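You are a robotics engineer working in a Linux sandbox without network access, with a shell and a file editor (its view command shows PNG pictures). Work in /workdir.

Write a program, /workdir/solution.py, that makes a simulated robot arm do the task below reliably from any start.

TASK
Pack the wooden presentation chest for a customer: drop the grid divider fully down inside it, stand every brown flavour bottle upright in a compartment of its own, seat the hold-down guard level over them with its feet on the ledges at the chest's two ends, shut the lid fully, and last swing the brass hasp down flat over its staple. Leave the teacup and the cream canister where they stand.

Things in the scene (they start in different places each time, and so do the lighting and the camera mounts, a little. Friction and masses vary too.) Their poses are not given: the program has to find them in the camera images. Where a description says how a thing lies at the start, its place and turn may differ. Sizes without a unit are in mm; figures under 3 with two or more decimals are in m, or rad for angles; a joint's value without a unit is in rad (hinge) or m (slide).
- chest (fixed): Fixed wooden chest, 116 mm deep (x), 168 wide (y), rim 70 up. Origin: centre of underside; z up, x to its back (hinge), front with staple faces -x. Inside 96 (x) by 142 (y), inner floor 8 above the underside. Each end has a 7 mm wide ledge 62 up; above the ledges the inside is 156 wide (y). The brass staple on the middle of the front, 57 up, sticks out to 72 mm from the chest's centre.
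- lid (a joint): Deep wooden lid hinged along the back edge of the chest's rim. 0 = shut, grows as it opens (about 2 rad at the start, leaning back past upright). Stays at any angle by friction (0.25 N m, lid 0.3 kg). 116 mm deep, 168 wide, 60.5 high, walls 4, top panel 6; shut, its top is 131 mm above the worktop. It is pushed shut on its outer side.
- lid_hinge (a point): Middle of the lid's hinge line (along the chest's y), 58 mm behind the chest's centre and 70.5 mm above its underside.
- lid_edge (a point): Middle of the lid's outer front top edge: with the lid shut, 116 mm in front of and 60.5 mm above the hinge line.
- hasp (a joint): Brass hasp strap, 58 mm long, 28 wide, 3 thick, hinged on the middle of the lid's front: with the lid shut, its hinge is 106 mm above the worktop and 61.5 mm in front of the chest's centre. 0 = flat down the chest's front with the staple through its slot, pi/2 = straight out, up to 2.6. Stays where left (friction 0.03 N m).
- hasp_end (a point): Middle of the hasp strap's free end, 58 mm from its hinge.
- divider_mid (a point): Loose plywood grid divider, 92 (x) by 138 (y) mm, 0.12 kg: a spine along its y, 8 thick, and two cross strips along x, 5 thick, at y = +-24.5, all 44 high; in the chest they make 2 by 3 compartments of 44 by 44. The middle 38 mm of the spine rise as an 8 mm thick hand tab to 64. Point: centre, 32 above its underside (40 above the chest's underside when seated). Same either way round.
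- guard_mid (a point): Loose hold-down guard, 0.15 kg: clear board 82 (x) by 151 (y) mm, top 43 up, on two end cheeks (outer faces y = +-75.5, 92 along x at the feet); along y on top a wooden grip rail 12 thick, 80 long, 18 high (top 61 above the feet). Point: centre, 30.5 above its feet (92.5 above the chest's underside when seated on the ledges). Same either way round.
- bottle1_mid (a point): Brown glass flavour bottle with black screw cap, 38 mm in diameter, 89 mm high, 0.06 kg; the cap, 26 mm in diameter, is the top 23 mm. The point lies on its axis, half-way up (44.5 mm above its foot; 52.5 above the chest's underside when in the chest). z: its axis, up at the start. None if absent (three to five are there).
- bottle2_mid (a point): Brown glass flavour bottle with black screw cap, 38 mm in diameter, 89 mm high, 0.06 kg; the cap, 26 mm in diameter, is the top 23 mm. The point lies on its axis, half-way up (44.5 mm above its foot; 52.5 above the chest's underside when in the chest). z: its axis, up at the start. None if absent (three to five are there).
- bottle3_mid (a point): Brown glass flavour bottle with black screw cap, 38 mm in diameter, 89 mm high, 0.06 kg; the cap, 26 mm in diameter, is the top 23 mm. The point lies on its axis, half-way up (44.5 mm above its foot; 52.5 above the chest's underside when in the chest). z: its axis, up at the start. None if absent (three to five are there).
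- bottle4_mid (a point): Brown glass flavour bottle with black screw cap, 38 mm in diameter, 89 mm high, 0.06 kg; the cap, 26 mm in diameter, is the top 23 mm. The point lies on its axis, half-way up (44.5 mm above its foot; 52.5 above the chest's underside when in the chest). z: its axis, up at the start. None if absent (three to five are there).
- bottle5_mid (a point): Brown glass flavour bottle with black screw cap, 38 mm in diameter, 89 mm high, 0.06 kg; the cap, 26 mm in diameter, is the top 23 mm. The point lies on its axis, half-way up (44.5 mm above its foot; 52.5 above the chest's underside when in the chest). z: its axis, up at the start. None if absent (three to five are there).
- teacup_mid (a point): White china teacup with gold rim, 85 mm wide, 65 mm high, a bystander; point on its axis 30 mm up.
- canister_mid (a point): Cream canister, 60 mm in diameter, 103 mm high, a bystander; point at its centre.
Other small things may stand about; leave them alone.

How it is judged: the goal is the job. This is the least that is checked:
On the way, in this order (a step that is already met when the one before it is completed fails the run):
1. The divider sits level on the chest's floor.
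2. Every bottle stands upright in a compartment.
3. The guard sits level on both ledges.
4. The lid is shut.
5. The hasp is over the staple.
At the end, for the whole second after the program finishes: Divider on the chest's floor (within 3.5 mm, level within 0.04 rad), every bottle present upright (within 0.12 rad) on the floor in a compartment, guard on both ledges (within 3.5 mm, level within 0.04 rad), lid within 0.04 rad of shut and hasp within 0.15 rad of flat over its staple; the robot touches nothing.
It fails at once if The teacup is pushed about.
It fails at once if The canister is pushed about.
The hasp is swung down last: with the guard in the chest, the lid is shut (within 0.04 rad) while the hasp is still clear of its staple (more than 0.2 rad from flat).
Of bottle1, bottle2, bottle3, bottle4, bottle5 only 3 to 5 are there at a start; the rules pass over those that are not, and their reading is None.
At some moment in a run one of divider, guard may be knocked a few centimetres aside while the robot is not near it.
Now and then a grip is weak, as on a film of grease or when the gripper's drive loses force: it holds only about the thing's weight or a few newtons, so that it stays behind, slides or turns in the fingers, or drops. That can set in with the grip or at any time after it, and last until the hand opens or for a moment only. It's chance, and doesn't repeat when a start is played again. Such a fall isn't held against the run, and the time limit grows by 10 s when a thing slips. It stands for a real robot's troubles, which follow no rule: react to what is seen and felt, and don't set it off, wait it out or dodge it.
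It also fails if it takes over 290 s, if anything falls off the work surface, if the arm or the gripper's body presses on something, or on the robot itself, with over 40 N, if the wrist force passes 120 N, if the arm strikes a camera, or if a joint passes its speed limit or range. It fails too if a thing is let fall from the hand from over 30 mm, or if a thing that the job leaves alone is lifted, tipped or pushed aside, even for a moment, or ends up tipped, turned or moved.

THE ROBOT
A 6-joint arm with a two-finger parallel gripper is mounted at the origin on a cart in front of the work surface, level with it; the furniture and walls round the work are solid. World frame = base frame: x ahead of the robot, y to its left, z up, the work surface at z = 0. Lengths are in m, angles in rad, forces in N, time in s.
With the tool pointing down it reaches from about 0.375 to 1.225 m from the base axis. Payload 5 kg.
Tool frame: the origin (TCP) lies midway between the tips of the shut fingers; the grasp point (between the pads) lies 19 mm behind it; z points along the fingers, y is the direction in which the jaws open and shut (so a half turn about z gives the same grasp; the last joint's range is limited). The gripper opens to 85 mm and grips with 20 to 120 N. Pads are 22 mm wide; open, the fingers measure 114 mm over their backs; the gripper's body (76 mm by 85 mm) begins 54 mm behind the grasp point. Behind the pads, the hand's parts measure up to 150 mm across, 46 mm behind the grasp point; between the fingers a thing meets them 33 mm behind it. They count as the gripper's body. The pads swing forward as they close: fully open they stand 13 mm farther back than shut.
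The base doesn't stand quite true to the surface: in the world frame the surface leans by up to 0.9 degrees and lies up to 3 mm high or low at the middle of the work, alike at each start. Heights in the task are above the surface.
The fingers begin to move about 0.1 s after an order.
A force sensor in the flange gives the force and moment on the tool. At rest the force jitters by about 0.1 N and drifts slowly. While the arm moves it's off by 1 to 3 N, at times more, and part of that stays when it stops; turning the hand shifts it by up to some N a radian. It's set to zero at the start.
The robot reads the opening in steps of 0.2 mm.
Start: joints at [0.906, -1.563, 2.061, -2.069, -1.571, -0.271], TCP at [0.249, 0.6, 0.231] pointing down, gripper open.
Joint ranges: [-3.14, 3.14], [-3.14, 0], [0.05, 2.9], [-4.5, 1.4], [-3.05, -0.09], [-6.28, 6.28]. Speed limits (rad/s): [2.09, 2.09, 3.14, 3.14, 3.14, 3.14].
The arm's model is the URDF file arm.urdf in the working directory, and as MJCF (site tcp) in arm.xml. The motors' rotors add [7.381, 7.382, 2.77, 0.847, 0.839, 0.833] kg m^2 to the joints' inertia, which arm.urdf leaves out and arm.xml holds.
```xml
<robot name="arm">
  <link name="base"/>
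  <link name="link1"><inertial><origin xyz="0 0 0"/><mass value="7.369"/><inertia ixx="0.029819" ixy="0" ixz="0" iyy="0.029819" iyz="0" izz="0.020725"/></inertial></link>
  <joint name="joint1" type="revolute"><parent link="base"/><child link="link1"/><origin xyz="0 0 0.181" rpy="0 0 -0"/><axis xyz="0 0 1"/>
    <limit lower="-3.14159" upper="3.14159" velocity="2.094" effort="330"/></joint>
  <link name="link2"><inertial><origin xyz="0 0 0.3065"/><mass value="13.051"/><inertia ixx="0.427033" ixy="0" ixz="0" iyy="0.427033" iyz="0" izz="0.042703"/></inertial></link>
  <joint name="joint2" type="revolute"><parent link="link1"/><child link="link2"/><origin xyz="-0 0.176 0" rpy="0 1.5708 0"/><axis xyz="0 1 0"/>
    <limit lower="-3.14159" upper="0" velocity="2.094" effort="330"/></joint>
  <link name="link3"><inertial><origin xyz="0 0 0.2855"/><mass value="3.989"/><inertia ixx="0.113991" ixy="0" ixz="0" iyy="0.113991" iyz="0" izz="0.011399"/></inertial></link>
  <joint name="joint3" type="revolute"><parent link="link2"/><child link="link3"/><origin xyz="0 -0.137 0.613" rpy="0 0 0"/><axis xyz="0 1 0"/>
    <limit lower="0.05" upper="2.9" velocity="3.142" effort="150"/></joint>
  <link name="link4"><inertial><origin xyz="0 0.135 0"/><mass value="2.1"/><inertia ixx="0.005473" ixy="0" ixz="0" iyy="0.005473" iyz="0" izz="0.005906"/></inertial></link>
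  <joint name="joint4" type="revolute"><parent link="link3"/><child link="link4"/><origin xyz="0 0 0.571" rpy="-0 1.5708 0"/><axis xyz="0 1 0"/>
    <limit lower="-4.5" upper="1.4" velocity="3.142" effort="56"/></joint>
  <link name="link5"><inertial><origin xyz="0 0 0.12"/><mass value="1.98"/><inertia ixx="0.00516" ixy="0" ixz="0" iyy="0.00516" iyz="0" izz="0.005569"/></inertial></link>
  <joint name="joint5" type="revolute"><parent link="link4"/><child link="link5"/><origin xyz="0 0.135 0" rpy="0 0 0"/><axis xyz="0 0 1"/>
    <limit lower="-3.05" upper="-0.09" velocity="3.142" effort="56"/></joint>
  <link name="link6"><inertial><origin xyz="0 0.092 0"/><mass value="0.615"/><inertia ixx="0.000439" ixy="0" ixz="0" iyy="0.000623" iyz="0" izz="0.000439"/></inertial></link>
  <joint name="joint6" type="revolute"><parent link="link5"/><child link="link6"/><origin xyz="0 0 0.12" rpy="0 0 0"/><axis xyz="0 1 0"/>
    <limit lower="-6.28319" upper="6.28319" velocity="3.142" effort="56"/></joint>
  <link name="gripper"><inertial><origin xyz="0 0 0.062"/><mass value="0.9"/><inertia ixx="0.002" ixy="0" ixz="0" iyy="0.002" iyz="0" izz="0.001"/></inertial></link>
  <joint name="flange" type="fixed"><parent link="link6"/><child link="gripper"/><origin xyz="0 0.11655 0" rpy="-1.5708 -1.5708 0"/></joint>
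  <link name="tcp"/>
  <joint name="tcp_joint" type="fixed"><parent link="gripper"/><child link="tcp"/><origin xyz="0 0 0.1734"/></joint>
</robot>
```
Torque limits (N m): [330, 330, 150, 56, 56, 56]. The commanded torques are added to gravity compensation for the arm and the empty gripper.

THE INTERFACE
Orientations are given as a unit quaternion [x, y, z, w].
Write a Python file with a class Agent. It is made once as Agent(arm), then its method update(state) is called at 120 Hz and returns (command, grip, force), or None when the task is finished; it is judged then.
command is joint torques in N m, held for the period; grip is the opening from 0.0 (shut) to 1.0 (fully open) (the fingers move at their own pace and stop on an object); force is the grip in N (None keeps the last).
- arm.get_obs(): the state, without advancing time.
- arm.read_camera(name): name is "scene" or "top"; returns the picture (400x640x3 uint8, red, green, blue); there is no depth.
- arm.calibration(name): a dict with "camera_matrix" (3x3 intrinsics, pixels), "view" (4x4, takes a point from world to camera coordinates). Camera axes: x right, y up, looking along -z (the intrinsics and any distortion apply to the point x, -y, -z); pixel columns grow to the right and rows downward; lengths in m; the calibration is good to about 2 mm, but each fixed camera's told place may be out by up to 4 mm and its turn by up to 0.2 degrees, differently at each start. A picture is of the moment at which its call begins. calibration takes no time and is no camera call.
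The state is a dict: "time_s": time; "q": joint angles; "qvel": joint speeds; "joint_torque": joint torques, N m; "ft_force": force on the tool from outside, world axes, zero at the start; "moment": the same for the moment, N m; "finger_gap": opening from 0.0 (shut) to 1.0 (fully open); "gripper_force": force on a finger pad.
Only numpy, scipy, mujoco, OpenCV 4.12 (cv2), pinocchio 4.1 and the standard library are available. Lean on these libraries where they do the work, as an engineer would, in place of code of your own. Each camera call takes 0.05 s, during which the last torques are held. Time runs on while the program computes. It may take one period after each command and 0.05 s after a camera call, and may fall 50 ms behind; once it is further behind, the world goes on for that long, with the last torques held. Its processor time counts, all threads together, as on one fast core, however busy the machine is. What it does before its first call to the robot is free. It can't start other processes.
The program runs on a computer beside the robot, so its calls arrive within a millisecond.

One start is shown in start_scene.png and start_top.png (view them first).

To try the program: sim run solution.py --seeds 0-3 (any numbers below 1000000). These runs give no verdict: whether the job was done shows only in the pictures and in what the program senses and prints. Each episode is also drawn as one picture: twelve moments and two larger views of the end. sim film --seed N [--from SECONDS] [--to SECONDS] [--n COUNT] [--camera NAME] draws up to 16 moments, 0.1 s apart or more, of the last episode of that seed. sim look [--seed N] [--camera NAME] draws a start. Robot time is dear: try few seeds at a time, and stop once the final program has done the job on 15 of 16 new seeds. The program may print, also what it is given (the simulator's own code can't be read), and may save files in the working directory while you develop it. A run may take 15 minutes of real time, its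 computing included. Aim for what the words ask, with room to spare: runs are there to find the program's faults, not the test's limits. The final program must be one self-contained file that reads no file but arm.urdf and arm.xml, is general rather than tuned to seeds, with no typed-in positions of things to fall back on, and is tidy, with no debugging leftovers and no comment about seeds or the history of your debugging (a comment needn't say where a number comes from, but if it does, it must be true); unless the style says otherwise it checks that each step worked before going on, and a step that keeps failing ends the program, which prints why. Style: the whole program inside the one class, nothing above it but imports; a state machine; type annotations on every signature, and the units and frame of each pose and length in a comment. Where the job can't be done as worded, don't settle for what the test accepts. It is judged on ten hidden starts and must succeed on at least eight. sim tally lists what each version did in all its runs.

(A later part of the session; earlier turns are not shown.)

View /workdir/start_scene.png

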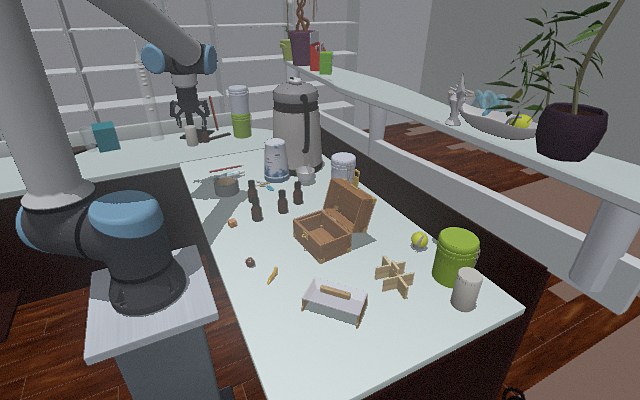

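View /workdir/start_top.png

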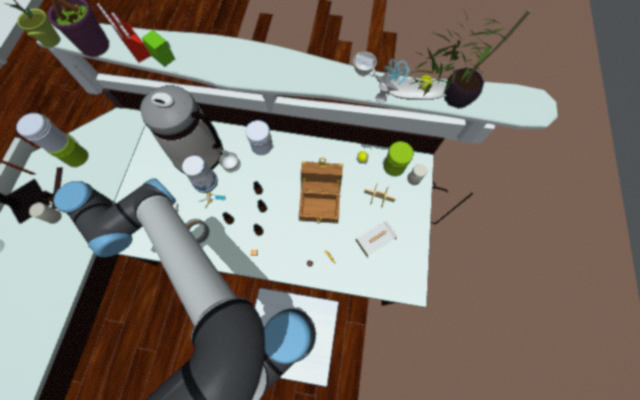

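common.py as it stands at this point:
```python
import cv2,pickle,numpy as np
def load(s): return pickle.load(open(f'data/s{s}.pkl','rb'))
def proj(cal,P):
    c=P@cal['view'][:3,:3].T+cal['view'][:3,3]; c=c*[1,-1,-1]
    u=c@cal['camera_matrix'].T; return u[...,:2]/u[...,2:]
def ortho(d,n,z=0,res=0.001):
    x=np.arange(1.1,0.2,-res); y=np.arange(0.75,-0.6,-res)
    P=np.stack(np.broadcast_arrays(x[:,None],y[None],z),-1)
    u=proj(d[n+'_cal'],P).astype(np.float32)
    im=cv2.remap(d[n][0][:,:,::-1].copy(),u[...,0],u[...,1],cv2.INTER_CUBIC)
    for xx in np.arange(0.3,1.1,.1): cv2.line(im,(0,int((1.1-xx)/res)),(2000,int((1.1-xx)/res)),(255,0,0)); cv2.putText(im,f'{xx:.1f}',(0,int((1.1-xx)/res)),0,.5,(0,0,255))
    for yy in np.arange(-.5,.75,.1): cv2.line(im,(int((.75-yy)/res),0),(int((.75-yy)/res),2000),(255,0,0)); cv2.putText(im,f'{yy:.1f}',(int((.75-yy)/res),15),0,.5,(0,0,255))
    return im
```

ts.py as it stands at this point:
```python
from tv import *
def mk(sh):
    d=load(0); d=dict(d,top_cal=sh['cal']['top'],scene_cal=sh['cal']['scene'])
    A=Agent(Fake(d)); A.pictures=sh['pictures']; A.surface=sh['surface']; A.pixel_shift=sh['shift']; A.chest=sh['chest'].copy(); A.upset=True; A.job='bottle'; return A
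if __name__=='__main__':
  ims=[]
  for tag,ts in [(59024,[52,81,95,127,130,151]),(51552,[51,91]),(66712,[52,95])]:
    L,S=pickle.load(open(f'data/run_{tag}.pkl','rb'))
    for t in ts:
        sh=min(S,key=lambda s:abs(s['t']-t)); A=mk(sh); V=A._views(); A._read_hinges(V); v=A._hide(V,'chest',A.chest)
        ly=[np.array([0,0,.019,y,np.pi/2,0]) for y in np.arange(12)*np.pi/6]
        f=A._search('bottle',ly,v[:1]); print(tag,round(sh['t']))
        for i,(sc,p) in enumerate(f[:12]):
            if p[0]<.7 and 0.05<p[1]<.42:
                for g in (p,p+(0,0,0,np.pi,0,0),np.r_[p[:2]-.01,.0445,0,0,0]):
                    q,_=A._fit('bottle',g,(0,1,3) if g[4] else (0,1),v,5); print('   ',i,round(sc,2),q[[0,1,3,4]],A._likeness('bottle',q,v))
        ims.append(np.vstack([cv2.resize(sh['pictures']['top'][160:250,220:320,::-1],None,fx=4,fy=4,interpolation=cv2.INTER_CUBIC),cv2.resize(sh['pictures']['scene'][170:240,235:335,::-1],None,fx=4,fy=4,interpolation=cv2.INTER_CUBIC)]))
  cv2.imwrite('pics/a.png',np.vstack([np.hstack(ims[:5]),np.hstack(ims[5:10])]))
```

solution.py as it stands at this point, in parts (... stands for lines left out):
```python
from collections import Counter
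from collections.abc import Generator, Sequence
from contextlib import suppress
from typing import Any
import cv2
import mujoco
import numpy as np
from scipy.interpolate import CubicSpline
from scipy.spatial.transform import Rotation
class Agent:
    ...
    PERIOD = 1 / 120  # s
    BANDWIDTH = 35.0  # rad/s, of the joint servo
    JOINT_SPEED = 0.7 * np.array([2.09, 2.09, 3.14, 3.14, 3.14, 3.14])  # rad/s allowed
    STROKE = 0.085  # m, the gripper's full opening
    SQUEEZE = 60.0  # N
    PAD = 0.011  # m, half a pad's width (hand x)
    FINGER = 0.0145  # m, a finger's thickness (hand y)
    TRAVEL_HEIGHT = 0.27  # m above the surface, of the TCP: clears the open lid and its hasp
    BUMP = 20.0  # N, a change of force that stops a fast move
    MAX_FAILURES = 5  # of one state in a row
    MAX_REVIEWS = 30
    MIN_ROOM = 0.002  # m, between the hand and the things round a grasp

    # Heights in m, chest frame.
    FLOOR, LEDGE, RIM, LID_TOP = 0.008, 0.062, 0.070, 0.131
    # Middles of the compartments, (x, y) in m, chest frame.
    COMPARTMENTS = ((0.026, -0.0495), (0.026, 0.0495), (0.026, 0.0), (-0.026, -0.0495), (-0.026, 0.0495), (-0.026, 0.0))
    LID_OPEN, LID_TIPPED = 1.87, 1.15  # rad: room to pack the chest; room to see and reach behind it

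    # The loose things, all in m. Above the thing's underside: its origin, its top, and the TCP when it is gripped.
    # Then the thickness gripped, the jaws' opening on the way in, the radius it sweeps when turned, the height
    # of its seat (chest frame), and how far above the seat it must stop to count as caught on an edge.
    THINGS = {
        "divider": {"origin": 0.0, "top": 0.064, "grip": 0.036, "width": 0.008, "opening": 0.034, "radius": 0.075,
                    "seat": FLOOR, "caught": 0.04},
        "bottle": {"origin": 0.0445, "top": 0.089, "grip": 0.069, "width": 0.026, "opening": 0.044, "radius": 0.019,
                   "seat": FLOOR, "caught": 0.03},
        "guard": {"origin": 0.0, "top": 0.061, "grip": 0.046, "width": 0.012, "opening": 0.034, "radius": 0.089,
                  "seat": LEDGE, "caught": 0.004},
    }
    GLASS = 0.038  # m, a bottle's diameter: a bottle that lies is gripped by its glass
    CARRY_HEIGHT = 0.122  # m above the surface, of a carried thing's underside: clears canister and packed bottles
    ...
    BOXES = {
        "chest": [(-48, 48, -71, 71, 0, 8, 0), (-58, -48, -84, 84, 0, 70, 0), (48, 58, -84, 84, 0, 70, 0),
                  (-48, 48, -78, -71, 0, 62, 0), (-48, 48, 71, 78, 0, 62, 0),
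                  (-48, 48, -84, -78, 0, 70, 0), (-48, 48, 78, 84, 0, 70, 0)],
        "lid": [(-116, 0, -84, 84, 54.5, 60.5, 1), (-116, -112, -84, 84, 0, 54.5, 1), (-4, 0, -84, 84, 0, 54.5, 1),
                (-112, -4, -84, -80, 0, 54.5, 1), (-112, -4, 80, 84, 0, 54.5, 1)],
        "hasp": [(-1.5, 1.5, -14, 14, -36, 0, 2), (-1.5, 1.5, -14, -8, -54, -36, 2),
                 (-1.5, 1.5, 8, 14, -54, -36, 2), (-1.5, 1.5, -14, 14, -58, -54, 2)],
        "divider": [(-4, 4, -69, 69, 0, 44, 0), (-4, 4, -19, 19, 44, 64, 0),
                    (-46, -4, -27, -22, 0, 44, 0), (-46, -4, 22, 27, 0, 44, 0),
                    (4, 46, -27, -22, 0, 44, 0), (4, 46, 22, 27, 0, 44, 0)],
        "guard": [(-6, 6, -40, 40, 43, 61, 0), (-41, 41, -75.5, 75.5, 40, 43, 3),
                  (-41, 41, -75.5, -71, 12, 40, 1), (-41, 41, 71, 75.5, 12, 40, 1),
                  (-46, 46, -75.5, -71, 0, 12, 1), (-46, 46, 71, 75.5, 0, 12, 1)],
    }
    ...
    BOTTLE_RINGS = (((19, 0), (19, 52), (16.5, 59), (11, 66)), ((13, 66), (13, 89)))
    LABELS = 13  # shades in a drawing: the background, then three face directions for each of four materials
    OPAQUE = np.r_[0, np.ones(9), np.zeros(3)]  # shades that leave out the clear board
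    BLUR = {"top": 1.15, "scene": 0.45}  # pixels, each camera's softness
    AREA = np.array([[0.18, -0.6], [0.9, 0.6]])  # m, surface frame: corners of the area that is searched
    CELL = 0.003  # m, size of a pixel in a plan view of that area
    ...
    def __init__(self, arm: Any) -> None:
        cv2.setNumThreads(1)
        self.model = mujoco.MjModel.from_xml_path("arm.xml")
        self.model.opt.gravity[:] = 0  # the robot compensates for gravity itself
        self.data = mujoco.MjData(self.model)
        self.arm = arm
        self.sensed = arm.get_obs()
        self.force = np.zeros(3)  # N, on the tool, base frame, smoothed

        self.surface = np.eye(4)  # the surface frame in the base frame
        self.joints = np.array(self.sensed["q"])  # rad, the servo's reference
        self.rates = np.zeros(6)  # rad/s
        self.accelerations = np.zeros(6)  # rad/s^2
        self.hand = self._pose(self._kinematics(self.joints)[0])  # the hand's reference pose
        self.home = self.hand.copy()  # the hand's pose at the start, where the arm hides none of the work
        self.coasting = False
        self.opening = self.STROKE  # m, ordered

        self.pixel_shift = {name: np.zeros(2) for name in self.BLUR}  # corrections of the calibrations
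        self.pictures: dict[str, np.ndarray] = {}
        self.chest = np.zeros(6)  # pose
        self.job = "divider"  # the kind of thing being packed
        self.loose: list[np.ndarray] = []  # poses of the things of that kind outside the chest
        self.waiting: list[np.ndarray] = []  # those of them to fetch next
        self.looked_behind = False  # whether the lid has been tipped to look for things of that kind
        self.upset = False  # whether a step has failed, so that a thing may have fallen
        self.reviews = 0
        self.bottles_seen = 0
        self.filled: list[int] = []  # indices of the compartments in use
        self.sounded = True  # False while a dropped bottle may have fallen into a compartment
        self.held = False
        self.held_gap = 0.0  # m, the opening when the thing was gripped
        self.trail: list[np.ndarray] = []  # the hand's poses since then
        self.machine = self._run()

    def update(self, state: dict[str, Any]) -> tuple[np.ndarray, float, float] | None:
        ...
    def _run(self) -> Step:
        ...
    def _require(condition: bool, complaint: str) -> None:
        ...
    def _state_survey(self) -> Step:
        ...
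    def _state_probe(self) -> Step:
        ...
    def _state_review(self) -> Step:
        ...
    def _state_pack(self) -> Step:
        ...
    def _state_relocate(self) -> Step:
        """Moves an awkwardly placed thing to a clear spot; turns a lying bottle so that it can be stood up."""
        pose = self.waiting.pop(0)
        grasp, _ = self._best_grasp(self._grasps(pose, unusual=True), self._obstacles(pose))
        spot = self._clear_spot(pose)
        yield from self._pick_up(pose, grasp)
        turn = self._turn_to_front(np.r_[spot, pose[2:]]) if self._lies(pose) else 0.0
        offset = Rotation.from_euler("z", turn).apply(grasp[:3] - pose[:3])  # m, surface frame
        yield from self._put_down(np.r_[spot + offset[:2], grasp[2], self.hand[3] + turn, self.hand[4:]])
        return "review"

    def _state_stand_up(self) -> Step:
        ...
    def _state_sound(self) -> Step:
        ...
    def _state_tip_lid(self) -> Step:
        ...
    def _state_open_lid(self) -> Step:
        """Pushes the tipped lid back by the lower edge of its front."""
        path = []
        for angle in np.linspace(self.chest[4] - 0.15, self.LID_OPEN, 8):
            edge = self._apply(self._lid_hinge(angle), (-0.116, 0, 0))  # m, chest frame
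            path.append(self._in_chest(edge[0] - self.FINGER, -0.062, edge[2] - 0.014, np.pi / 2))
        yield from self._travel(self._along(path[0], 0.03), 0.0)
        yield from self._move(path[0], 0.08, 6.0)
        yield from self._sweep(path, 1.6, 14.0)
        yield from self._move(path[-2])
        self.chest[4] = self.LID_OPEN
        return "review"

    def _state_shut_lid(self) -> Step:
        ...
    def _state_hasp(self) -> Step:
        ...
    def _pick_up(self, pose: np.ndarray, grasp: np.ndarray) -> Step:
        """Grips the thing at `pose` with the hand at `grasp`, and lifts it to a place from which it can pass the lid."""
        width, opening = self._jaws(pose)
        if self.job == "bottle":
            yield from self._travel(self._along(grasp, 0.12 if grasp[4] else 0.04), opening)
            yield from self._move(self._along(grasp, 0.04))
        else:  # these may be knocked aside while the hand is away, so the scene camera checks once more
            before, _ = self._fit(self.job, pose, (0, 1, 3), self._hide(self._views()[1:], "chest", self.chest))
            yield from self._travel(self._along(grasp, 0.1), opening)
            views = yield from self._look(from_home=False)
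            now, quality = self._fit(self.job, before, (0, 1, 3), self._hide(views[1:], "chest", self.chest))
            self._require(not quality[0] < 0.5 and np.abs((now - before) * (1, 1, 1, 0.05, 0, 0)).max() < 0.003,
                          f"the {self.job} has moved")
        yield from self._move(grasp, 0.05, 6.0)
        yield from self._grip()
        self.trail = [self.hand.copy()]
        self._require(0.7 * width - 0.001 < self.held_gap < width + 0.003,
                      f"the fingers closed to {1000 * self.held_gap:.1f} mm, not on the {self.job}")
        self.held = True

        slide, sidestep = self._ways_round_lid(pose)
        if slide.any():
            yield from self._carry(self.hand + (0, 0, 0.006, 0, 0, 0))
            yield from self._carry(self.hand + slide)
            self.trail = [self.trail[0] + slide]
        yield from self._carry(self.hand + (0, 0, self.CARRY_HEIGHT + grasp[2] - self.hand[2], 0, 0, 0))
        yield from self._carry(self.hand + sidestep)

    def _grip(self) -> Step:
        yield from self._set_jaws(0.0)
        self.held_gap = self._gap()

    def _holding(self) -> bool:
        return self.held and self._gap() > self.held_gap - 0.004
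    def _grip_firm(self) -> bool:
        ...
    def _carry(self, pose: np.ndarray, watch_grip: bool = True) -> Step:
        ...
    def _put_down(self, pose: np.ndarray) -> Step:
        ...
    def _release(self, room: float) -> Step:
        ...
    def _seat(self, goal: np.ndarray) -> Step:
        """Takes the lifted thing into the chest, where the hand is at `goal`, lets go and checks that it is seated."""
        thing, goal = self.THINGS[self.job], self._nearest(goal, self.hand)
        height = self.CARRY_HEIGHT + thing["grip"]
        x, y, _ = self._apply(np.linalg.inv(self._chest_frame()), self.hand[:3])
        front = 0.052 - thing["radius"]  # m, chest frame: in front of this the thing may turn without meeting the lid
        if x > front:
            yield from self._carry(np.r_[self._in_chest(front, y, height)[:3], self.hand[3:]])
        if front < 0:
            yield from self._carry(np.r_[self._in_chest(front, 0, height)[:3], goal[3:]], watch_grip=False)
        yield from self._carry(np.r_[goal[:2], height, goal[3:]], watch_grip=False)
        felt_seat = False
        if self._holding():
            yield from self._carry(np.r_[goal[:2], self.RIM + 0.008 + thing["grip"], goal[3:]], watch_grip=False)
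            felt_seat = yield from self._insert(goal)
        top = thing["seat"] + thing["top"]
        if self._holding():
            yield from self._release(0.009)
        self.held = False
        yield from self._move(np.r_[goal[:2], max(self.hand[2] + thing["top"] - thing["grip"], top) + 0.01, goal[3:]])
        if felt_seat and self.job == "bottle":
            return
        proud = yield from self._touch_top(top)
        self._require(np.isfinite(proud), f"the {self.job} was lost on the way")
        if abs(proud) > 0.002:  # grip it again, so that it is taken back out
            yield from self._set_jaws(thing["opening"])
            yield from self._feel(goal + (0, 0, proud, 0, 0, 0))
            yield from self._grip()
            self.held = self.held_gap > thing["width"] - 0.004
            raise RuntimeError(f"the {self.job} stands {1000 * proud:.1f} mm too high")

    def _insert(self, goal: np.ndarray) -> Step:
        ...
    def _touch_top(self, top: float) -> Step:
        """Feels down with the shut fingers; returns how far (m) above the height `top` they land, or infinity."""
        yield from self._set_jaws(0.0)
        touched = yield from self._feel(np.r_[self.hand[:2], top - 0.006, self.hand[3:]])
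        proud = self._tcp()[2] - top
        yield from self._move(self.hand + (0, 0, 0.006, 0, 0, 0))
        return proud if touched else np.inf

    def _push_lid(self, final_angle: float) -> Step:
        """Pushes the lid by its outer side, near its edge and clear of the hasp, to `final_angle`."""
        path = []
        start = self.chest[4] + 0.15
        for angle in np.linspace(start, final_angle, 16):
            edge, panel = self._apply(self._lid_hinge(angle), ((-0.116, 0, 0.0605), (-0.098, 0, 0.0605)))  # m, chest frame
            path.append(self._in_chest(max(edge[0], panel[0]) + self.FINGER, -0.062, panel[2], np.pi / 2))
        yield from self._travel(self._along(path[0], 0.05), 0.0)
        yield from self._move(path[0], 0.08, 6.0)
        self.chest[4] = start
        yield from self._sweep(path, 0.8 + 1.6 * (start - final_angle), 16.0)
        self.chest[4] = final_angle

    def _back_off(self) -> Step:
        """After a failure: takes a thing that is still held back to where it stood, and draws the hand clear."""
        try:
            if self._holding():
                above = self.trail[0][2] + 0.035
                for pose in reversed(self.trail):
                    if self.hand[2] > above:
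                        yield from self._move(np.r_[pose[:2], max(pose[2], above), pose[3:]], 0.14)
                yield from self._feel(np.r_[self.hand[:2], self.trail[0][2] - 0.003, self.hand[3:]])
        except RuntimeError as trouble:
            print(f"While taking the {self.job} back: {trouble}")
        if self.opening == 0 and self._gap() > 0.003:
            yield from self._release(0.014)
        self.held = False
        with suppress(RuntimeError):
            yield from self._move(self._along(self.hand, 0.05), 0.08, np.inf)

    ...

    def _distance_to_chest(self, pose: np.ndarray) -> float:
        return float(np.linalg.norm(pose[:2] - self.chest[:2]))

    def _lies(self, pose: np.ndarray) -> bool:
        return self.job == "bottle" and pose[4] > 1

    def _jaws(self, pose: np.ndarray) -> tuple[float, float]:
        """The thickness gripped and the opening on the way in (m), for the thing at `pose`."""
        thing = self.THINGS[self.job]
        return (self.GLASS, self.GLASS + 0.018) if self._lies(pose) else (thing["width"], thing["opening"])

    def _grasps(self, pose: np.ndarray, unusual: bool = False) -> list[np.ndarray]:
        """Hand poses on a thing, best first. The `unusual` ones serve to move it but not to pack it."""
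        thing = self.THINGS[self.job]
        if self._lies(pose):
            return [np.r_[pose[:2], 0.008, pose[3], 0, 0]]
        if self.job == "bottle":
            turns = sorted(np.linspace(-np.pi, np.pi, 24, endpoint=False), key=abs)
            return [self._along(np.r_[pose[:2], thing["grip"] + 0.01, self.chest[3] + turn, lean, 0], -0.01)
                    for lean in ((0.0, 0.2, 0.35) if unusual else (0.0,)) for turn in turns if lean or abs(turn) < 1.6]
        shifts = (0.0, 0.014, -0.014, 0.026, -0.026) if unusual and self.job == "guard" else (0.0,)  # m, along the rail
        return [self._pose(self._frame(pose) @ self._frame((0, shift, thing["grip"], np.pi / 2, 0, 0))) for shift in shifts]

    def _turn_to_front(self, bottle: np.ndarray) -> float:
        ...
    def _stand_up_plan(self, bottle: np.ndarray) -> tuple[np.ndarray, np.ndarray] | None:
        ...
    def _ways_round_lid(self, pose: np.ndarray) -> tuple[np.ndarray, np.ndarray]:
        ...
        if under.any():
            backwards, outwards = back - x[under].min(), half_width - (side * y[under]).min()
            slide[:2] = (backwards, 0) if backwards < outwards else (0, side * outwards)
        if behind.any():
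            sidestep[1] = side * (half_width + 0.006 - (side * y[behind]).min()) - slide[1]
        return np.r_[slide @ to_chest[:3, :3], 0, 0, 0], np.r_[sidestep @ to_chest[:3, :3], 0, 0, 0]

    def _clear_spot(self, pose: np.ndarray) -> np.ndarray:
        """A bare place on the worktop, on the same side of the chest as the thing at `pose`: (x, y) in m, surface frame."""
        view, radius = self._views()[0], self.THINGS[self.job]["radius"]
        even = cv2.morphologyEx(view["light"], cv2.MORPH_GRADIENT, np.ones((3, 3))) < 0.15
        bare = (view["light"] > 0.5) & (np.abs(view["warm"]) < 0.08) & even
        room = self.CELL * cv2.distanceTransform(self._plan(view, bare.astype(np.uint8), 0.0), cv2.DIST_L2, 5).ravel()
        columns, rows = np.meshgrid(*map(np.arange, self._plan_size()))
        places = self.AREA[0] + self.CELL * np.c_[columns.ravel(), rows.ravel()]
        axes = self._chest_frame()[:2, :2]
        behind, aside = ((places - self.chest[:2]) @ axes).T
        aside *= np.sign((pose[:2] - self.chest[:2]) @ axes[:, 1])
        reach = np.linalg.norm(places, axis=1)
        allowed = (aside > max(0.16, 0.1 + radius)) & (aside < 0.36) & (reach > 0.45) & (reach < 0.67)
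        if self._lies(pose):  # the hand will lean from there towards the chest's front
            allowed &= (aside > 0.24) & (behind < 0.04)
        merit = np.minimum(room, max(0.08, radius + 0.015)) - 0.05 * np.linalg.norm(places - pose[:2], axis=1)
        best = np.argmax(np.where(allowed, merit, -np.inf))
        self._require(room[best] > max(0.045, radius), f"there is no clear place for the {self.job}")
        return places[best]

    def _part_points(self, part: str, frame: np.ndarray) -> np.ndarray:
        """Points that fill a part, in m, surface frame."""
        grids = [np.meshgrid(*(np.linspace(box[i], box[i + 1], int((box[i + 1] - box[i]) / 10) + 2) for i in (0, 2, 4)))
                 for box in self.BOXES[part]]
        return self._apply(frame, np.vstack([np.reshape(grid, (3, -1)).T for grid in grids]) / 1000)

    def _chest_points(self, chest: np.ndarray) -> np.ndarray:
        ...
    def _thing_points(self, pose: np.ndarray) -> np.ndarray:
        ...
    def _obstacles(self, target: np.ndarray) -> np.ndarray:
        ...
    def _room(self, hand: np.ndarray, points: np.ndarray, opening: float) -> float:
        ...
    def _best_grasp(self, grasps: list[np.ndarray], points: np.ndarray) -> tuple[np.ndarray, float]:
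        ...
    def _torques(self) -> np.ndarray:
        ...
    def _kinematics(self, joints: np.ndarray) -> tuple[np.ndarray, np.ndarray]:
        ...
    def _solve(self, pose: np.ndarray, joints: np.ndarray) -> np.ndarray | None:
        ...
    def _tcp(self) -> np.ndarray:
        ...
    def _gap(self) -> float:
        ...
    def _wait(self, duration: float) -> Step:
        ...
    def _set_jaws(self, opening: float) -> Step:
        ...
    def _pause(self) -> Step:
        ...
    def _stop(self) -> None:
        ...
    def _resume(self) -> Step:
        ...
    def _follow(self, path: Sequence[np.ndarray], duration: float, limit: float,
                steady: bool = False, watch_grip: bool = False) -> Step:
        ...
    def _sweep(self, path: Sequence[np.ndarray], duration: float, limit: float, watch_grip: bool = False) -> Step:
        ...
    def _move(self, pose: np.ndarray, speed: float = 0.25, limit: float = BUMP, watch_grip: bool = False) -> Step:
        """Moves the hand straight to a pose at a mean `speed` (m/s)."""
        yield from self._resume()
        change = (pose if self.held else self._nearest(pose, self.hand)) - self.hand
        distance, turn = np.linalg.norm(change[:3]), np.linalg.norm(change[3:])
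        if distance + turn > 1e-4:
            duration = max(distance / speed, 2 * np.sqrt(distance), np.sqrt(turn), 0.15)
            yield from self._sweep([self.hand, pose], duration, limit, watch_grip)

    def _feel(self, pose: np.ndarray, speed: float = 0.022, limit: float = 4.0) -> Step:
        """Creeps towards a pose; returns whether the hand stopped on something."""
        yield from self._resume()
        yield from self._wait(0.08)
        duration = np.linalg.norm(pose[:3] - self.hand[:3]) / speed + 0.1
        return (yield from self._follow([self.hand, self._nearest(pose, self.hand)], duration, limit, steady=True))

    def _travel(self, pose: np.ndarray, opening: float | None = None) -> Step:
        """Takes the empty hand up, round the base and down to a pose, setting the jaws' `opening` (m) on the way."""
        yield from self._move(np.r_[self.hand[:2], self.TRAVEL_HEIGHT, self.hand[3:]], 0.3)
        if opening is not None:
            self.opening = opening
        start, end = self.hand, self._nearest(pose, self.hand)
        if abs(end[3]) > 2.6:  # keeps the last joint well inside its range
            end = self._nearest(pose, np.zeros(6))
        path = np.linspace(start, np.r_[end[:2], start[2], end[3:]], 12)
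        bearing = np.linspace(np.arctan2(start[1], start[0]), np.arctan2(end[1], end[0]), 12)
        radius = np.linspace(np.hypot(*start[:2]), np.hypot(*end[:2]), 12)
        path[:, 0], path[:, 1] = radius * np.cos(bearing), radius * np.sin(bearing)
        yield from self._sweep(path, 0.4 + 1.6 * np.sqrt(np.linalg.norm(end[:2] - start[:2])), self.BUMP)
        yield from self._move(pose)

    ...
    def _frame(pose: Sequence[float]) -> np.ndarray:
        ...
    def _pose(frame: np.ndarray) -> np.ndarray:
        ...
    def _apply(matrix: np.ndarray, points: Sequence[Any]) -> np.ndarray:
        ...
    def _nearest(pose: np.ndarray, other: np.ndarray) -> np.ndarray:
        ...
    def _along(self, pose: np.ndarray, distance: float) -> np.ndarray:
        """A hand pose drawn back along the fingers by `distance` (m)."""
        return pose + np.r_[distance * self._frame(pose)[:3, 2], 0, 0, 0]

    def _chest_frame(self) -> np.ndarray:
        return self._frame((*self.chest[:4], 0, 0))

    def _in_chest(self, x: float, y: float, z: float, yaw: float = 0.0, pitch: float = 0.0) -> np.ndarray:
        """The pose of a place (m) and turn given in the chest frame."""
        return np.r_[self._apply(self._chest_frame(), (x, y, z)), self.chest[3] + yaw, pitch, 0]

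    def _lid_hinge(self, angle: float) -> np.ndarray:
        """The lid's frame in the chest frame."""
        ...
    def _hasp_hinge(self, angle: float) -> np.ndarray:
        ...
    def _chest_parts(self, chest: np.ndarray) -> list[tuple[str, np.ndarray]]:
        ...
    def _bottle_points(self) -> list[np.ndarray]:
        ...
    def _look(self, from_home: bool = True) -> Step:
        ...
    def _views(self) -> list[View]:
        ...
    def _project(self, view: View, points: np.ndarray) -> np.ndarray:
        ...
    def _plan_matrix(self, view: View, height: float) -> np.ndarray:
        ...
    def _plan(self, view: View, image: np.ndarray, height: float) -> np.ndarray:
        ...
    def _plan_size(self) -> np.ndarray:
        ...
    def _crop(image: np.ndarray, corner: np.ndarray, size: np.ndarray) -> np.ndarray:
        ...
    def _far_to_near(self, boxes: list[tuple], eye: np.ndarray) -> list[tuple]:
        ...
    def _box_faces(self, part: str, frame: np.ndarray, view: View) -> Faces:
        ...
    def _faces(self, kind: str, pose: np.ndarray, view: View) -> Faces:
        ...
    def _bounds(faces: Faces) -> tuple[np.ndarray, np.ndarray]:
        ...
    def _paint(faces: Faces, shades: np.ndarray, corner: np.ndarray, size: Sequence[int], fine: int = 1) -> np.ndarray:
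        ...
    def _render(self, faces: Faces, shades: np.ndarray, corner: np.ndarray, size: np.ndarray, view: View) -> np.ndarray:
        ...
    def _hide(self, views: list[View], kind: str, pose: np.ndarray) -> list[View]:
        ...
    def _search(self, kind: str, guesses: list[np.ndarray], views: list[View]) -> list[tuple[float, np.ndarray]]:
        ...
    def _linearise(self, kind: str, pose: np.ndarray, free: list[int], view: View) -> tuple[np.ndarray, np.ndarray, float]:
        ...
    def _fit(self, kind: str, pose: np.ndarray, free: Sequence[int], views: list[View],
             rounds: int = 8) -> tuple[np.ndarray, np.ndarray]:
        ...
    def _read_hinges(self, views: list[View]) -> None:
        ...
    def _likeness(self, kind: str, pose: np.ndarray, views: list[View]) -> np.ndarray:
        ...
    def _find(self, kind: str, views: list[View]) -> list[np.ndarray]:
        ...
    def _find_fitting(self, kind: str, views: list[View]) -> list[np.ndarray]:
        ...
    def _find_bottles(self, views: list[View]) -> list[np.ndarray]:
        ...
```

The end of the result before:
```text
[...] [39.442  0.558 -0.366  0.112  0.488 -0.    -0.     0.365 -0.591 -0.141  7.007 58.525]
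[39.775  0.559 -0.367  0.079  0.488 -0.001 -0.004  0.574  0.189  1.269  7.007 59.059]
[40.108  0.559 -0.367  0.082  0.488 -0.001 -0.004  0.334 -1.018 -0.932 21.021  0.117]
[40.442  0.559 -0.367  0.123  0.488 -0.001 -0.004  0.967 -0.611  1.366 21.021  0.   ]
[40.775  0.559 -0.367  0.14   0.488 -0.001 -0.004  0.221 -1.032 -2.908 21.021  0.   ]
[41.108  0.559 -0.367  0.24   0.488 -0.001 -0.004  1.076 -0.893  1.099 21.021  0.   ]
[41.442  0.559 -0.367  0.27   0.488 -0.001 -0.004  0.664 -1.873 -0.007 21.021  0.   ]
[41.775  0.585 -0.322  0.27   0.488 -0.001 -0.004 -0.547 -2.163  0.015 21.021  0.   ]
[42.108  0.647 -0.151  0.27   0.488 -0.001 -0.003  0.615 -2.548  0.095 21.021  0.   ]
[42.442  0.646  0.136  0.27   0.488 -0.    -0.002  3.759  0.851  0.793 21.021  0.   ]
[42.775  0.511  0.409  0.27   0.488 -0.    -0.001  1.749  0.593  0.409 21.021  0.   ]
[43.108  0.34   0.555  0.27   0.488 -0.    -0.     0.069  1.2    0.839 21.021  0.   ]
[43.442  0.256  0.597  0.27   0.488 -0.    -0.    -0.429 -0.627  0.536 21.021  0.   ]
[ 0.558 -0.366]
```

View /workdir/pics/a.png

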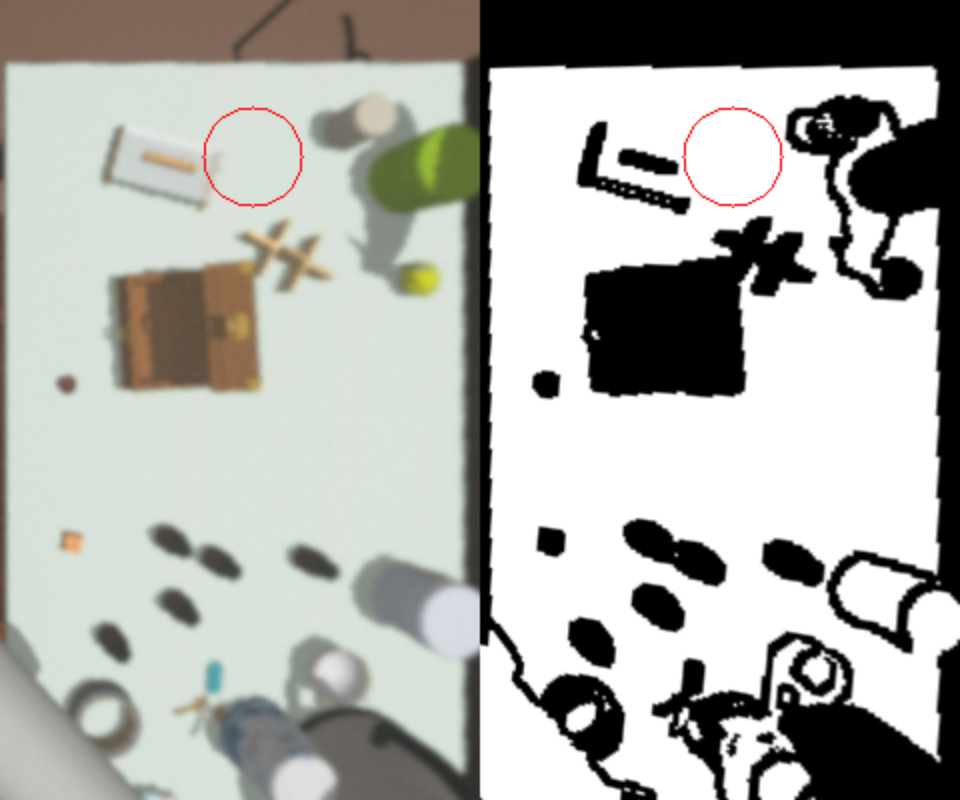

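```bash
cd /workdir; sim film --seed 227 --from 56.5 --to 56.67 --n 2 --camera top;  python3 - <<'E'
from common import *
d=load(227)
a=cv2.resize(d['top'][0][0:150,320:560,::-1],None,fx=4,fy=4,interpolation=cv2.INTER_CUBIC); b=cv2.resize(d['scene'][0][20:170,400:640,::-1],None,fx=4,fy=4,interpolation=cv2.INTER_CUBIC)
cv2.imwrite('pics/a.png',np.hstack([a,b]))
E
```

View /workdir/pics/a.png

View /workdir/pics/film_75_227.png

```text
picture: /workdir/pics/part_3_227.png
```

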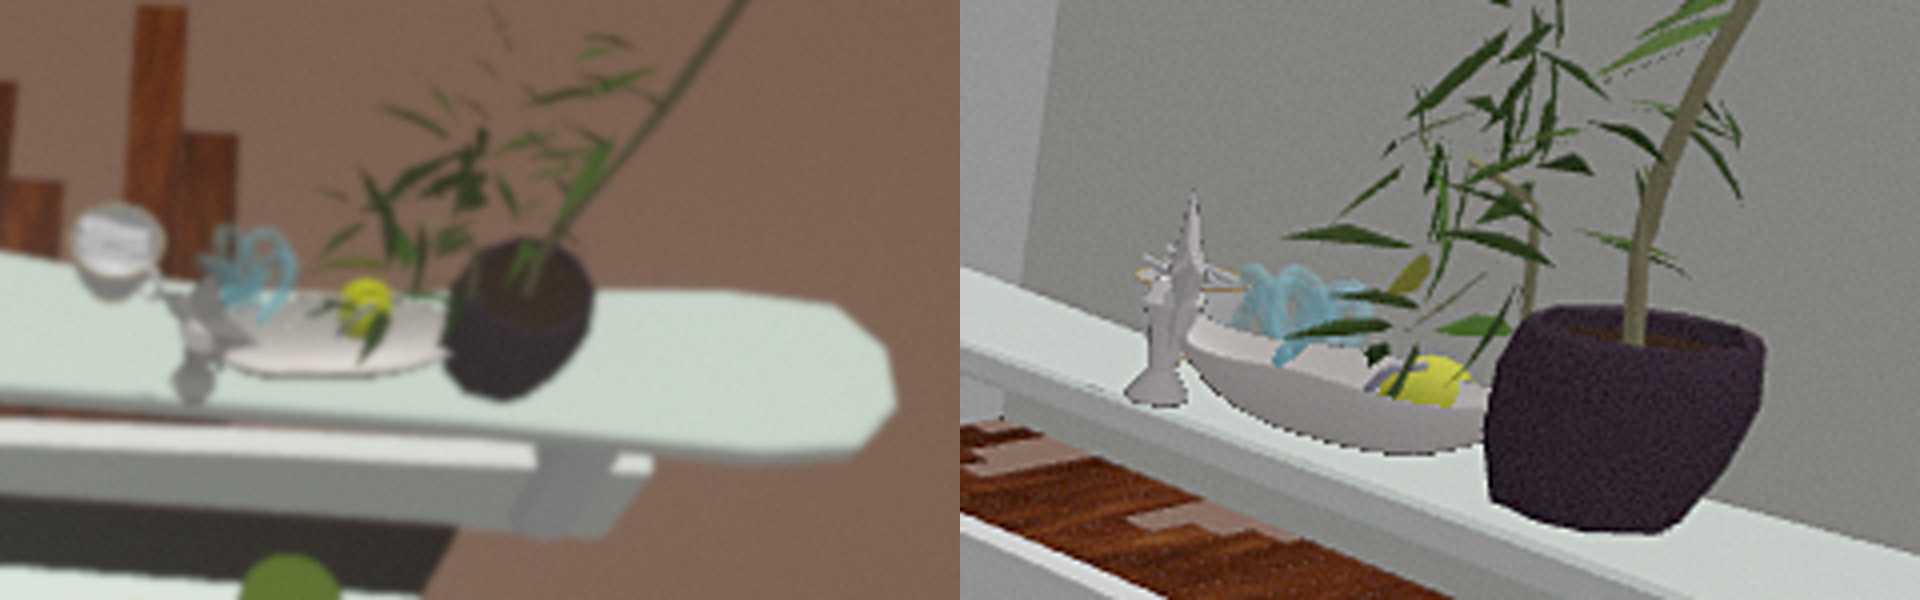

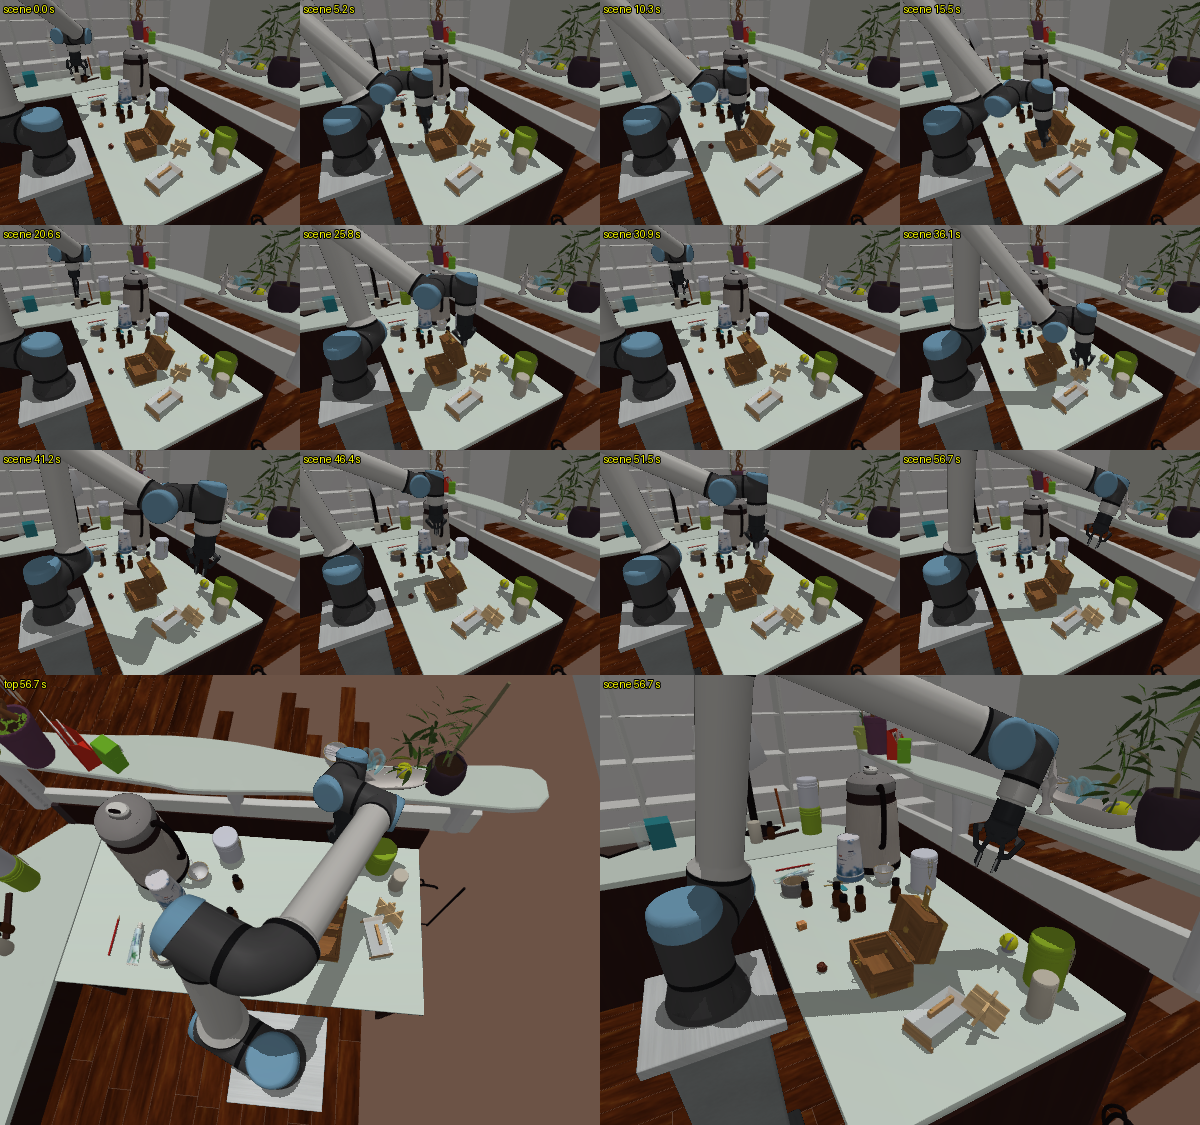

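```bash
cd /workdir; python3 - <<'E'
from ts import *
d=load(227)
P=lambda n:d[n+'_cal']['camera_matrix']@np.diag([1,-1,-1])@d[n+'_cal']['view'][:3]
for nm,a,b in [('fig base',(368,96),(449,119)),('fig top',(370,83),(458,68)),('fig top2',(372,70),(458,68)),('fig nose',(370,85),(449,95)),('leaf',(414,86),(483,79)),('leaf2',(403,62),(483,79)),('leaf3',(414,86),(483,103)),('pot',(450,72),(568,103))]:
    X=cv2.triangulatePoints(P('top'),P('scene'),np.array(a,float),np.array(b,float)); X=X[:3,0]/X[3,0]
    print(nm,X,proj(d['top_cal'],X)-a,proj(d['scene_cal'],X)-b)
L,S=pickle.load(open('data/run_74114.pkl','rb')); sh=S[-1]; A=mk(sh); A.job='divider'; V=A._views(); A._read_hinges(V); p=A._find('divider',V)[0]; print(p)
g=A._along(A._grasps(p)[0],.1); print(g)
st=np.array([.249,.6,.27,A.chest[3]+np.pi/2,0,0]); e=A._nearest(g,st)
for u in np.linspace(.5,1,6):
    h=st+(e-st)*u; b=np.arctan2(st[1],st[0])*(1-u)+u*np.arctan2(e[1],e[0]); r=np.hypot(*st[:2])*(1-u)+u*np.hypot(*e[:2]); h[:3]=r*np.cos(b),r*np.sin(b),.27
    print(u,h[:3],A._along(h,.29)[:3],A._along(h,.36)[:3],proj(d['scene_cal'],h[:3]))
E
```

```text
fig base [ 0.821 -0.195  0.403] [ 0.239 -0.336] [-0.434  0.232]
fig top [ 0.793 -0.2    0.528] [ 4.554 -5.613] [-7.147  3.656]
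fig top2 [ 0.821 -0.192  0.532] [ 0.604 -0.758] [-0.953  0.531]
fig nose [ 0.811 -0.192  0.468] [-0.265  0.359] [ 0.457 -0.251]
leaf [ 0.764 -0.321  0.532] [-0.327  0.39 ] [ 0.56  -0.327]
leaf2 [ 0.84  -0.276  0.528] [-4.172  5.069] [ 6.896 -4.329]
leaf3 [ 0.79  -0.325  0.484] [-2.928  3.703] [ 5.339 -3.224]
pot [ 0.866 -0.453  0.495] [ 0.461 -0.453] [-0.755  0.474]
[ 0.595 -0.215  0.     2.064  0.     0.   ]
[ 0.595 -0.215  0.136 -2.649  0.     0.   ]
0.5 [0.587 0.259 0.27 ] [0.587 0.259 0.56 ] [0.587 0.259 0.63 ] [300.264 132.339]
0.6 [0.618 0.166 0.27 ] [0.618 0.166 0.56 ] [0.618 0.166 0.63 ] [319.635 138.53 ]
0.7 [0.634 0.07  0.27 ] [0.634 0.07  0.56 ] [0.634 0.07  0.63 ] [337.741 146.377]
0.8 [ 0.636 -0.027  0.27 ] [ 0.636 -0.027  0.56 ] [ 0.636 -0.027  0.63 ] [354.293 156.161]
0.9 [ 0.623 -0.123  0.27 ] [ 0.623 -0.123  0.56 ] [ 0.623 -0.123  0.63 ] [368.834 168.245]
1.0 [ 0.595 -0.215  0.27 ] [ 0.595 -0.215  0.56 ] [ 0.595 -0.215  0.63 ] [380.676 183.086]
```

```bash
cd /workdir; python3 - <<'E'
from common import *
d=load(227)
cv2.imwrite('pics/a.png',np.vstack([ortho(d,'top',.403)[:450],ortho(d,'scene',.403)[:450]]))
E
```

View /workdir/pics/a.png

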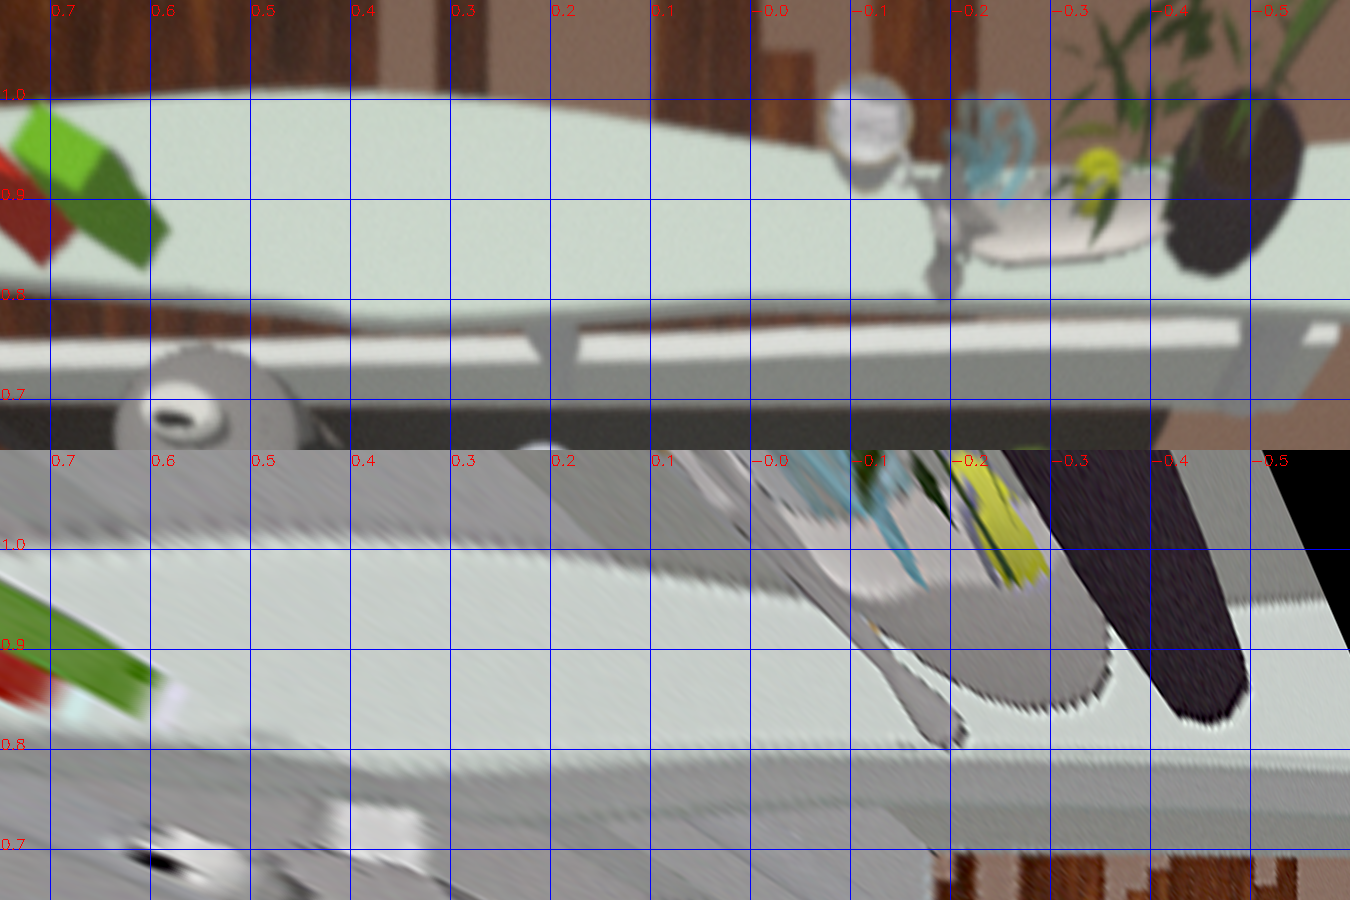

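```bash
cd /workdir; python3 - <<'E'
s=open('solution.py').read()
def rep(a,b):
    global s
    assert s.count(a)==1,a
    s=s.replace(a,b)
def between(a,b,new):
    global s
    i=s.index(a); j=s.index(b,i) if b else len(s)
    s=s[:i]+new+s[j:]
between('    def _push_lid','    def _back_off','''    def _push_lid(self, final_angle: float) -> Step:
        """Pushes the lid by its outer side, near its edge and clear of the hasp, to `final_angle`.

        A shelf overhangs the back of the worktop, so the hand reaches over the lid low and leaning forward.
        """
        path = []
        start = self.chest[4] + 0.13
        for angle in np.linspace(start, final_angle, 16):
            edge, panel = self._apply(self._lid_hinge(angle), ((-0.116, 0, 0.0605), (-0.1, 0, 0.0605)))  # m, chest frame
            lean = np.interp(angle, (0.8, 1.7), (0.0, 0.18))
            path.append(self._in_chest(max(edge[0], panel[0]) + self.FINGER, self.BESIDE_HASP, panel[2], np.pi / 2, roll=-lean))
        over = self._in_chest(0.05, self.BESIDE_HASP, 0.213, np.pi / 2)  # above the lid at any angle
        yield from self._travel(over, 0.0)
        yield from self._move(np.r_[path[0][:2], over[2], path[0][3:]])
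        yield from self._move(path[0], 0.08, 6.0)
        yield from self._sweep(path, 0.8 + 1.6 * (start - final_angle), 16.0)
        self.chest[4] = final_angle

''')
rep("self.FINGER, -0.062, edge[2]","self.FINGER, self.BESIDE_HASP, edge[2]")
rep("    LID_OPEN, LID_TIPPED","    BESIDE_HASP = -0.062  # m, chest y at which the hand pushes the lid\n    LID_OPEN, LID_TIPPED")
rep('''yaw: float = 0.0, pitch: float = 0.0) -> np.ndarray:''','''yaw: float = 0.0, pitch: float = 0.0, roll: float = 0.0) -> np.ndarray:''')
rep("self.chest[3] + yaw, pitch, 0]","self.chest[3] + yaw, pitch, roll]")
between('        path = np.linspace(start, np.r_[end[:2]','        path[:, 0], path[:, 1]','''        path = np.linspace(start, np.r_[end[:2], start[2], end[3], 0, 0], 12)
        bearing = np.linspace(np.arctan2(start[1], start[0]), np.arctan2(end[1], end[0]), 12)
        radius = np.linspace(np.hypot(*start[:2]), np.hypot(*end[:2]), 12)
        bow = radius.mean() - max(np.hypot(*path[:, :2].mean(axis=0)), 0.48)  # m: nearly straight, but clear of the base
        radius -= max(bow, 0) * np.sin(np.linspace(0, np.pi, 12))
''')
rep('"""Takes the empty hand up, round the base and down to a pose,','"""Takes the empty hand up, across upright, and down to a pose,')
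rep('''            return [self._along(np.r_[pose[:2], thing["grip"] + 0.01, self.chest[3] + turn, lean, 0], -0.01)
                    for lean in ((0.0, 0.2, 0.35) if unusual else (0.0,)) for turn in turns if lean or abs(turn) < 1.6]
''','''            attitudes = [(self.chest[3] + turn, 0.0) for turn in turns if abs(turn) < 1.6]
            if unusual:  # leaning, but not away from the robot, where the shelf is
                attitudes += [(yaw, lean) for lean in (0.2, 0.35) for yaw in np.linspace(np.pi / 2, 3 * np.pi / 2, 13)]
            return [self._along(np.r_[pose[:2], thing["grip"] + 0.01, yaw, lean, 0], -0.01) for yaw, lean in attitudes]
''')
rep('''        try:
            if self._holding():
                above''','''        yield from self._resume()
        yield from self._wait(0.2)
        try:
            if self._holding():
                above''')
between("        else:  # these may be knocked","        yield from self._move(grasp, 0.05, 6.0)",'''        else:
            yield from self._approach_fitting(pose, self._along(grasp, 0.1), opening)
''')
rep('''    def _grip(self)''','''    def _approach_fitting(self, pose: np.ndarray, above: np.ndarray, opening: float) -> Step:
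        """Travels to `above` the divider or guard and checks that it was not knocked from `pose` meanwhile."""
        before, _ = self._fit(self.job, pose, (0, 1, 3), self._hide(self._views()[1:], "chest", self.chest))
        yield from self._travel(above, opening)
        if np.linalg.norm(pose[:2] - self.doubted[:2]) < 0.003:  # a second look from home has confirmed the place
            return
        views = yield from self._look(from_home=False)
        now, quality = self._fit(self.job, before, (0, 1, 3), self._hide(views[1:], "chest", self.chest))
        if quality[0] < 0.5 or np.linalg.norm(now[:2] - before[:2]) > 0.007 or abs(now[3] - before[3]) > 0.1:
            self.doubted = pose
            raise RuntimeError(f"the {self.job} has moved")

    def _grip(self)''')
rep("        self.reviews = 0\n","        self.doubted = np.zeros(6)  # the last pose from which a thing seemed to have moved\n        self.reviews = 0\n")
between('    def _clear_spot','    def _part_points','''    def _clear_spot(self, pose: np.ndarray) -> np.ndarray:
        """A bare place on the worktop for the thing at `pose`, beside the chest: (x, y) in m, surface frame."""
        views, radius = self._views(), self.THINGS[self.job]["radius"]
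        for guard in self._find("guard", views):  # its clear board would pass for worktop
            views = self._hide(views, "guard", guard)
        top = views[0]
        even = cv2.morphologyEx(top["light"], cv2.MORPH_GRADIENT, np.ones((3, 3))) < 0.15
        bare = (top["light"] > 0.5) & (np.abs(top["warm"]) < 0.08) & even & (top["free"] > 0)
        room = self.CELL * cv2.distanceTransform(self._plan(top, bare.astype(np.uint8), 0.0), cv2.DIST_L2, 5).ravel()
        columns, rows = np.meshgrid(*map(np.arange, self._plan_size()))
        places = self.AREA[0] + self.CELL * np.c_[columns.ravel(), rows.ravel()]
        behind, aside = ((places - self.chest[:2]) @ self._chest_frame()[:2, :2]).T
        reach, aside = np.linalg.norm(places, axis=1), np.abs(aside)
        allowed = (aside > max(0.16, 0.1 + radius)) & (aside < 0.38) & (reach > 0.42) & (reach < 0.67)
        if self._lies(pose):  # the hand will lean from there towards the chest's front
            allowed &= (aside > 0.24) & (behind < 0.04) & (reach > 0.46)
        merit = np.minimum(room, max(0.08, radius + 0.02)) - 0.04 * np.linalg.norm(places - pose[:2], axis=1)
        best = np.argmax(np.where(allowed, merit, -np.inf))
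        self._require(room[best] > max(0.045, radius), f"there is no clear place for the {self.job}")
        return places[best]

''')
rep('''        yield from self._put_down(np.r_[spot + offset[:2], grasp[2], self.hand[3] + turn, self.hand[4:]])
''','''        here, there = (np.array([self.hand[:2], spot]) - self.chest[:2]) @ self._chest_frame()[:2, 1]  # m, chest y
        if here * there < 0:
            for y in (here, there):
                yield from self._carry(np.r_[self._in_chest(self._front_lane(), y, self.hand[2])[:3], self.hand[3:]])
        yield from self._put_down(np.r_[spot + offset[:2], grasp[2], self.hand[3] + turn, self.hand[4:]])
''')
rep('''        front = 0.052 - thing["radius"]  # m, chest frame: in front of this the thing may turn without meeting the lid
''','''        front = self._front_lane()
''')
rep('''    def _jaws(self''','''    def _front_lane(self) -> float:
        """The chest x (m) in front of which the carried thing may pass and turn without meeting the lid."""
        lid_front = min(0.058, self._apply(self._lid_hinge(self.chest[4]), (-0.116, 0, 0))[0] - 0.05 * (self.chest[4] < np.pi / 2))
        return lid_front - 0.006 - self.THINGS[self.job]["radius"]

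    def _jaws(self''')
open('solution.py','w').write(s)
E
grep -n "_front_lane" solution.py
```

```text
308:                yield from self._carry(np.r_[self._in_chest(self._front_lane(), y, self.hand[2])[:3], self.hand[3:]])
459:        front = self._front_lane()
552:    def _front_lane(self) -> float:
```

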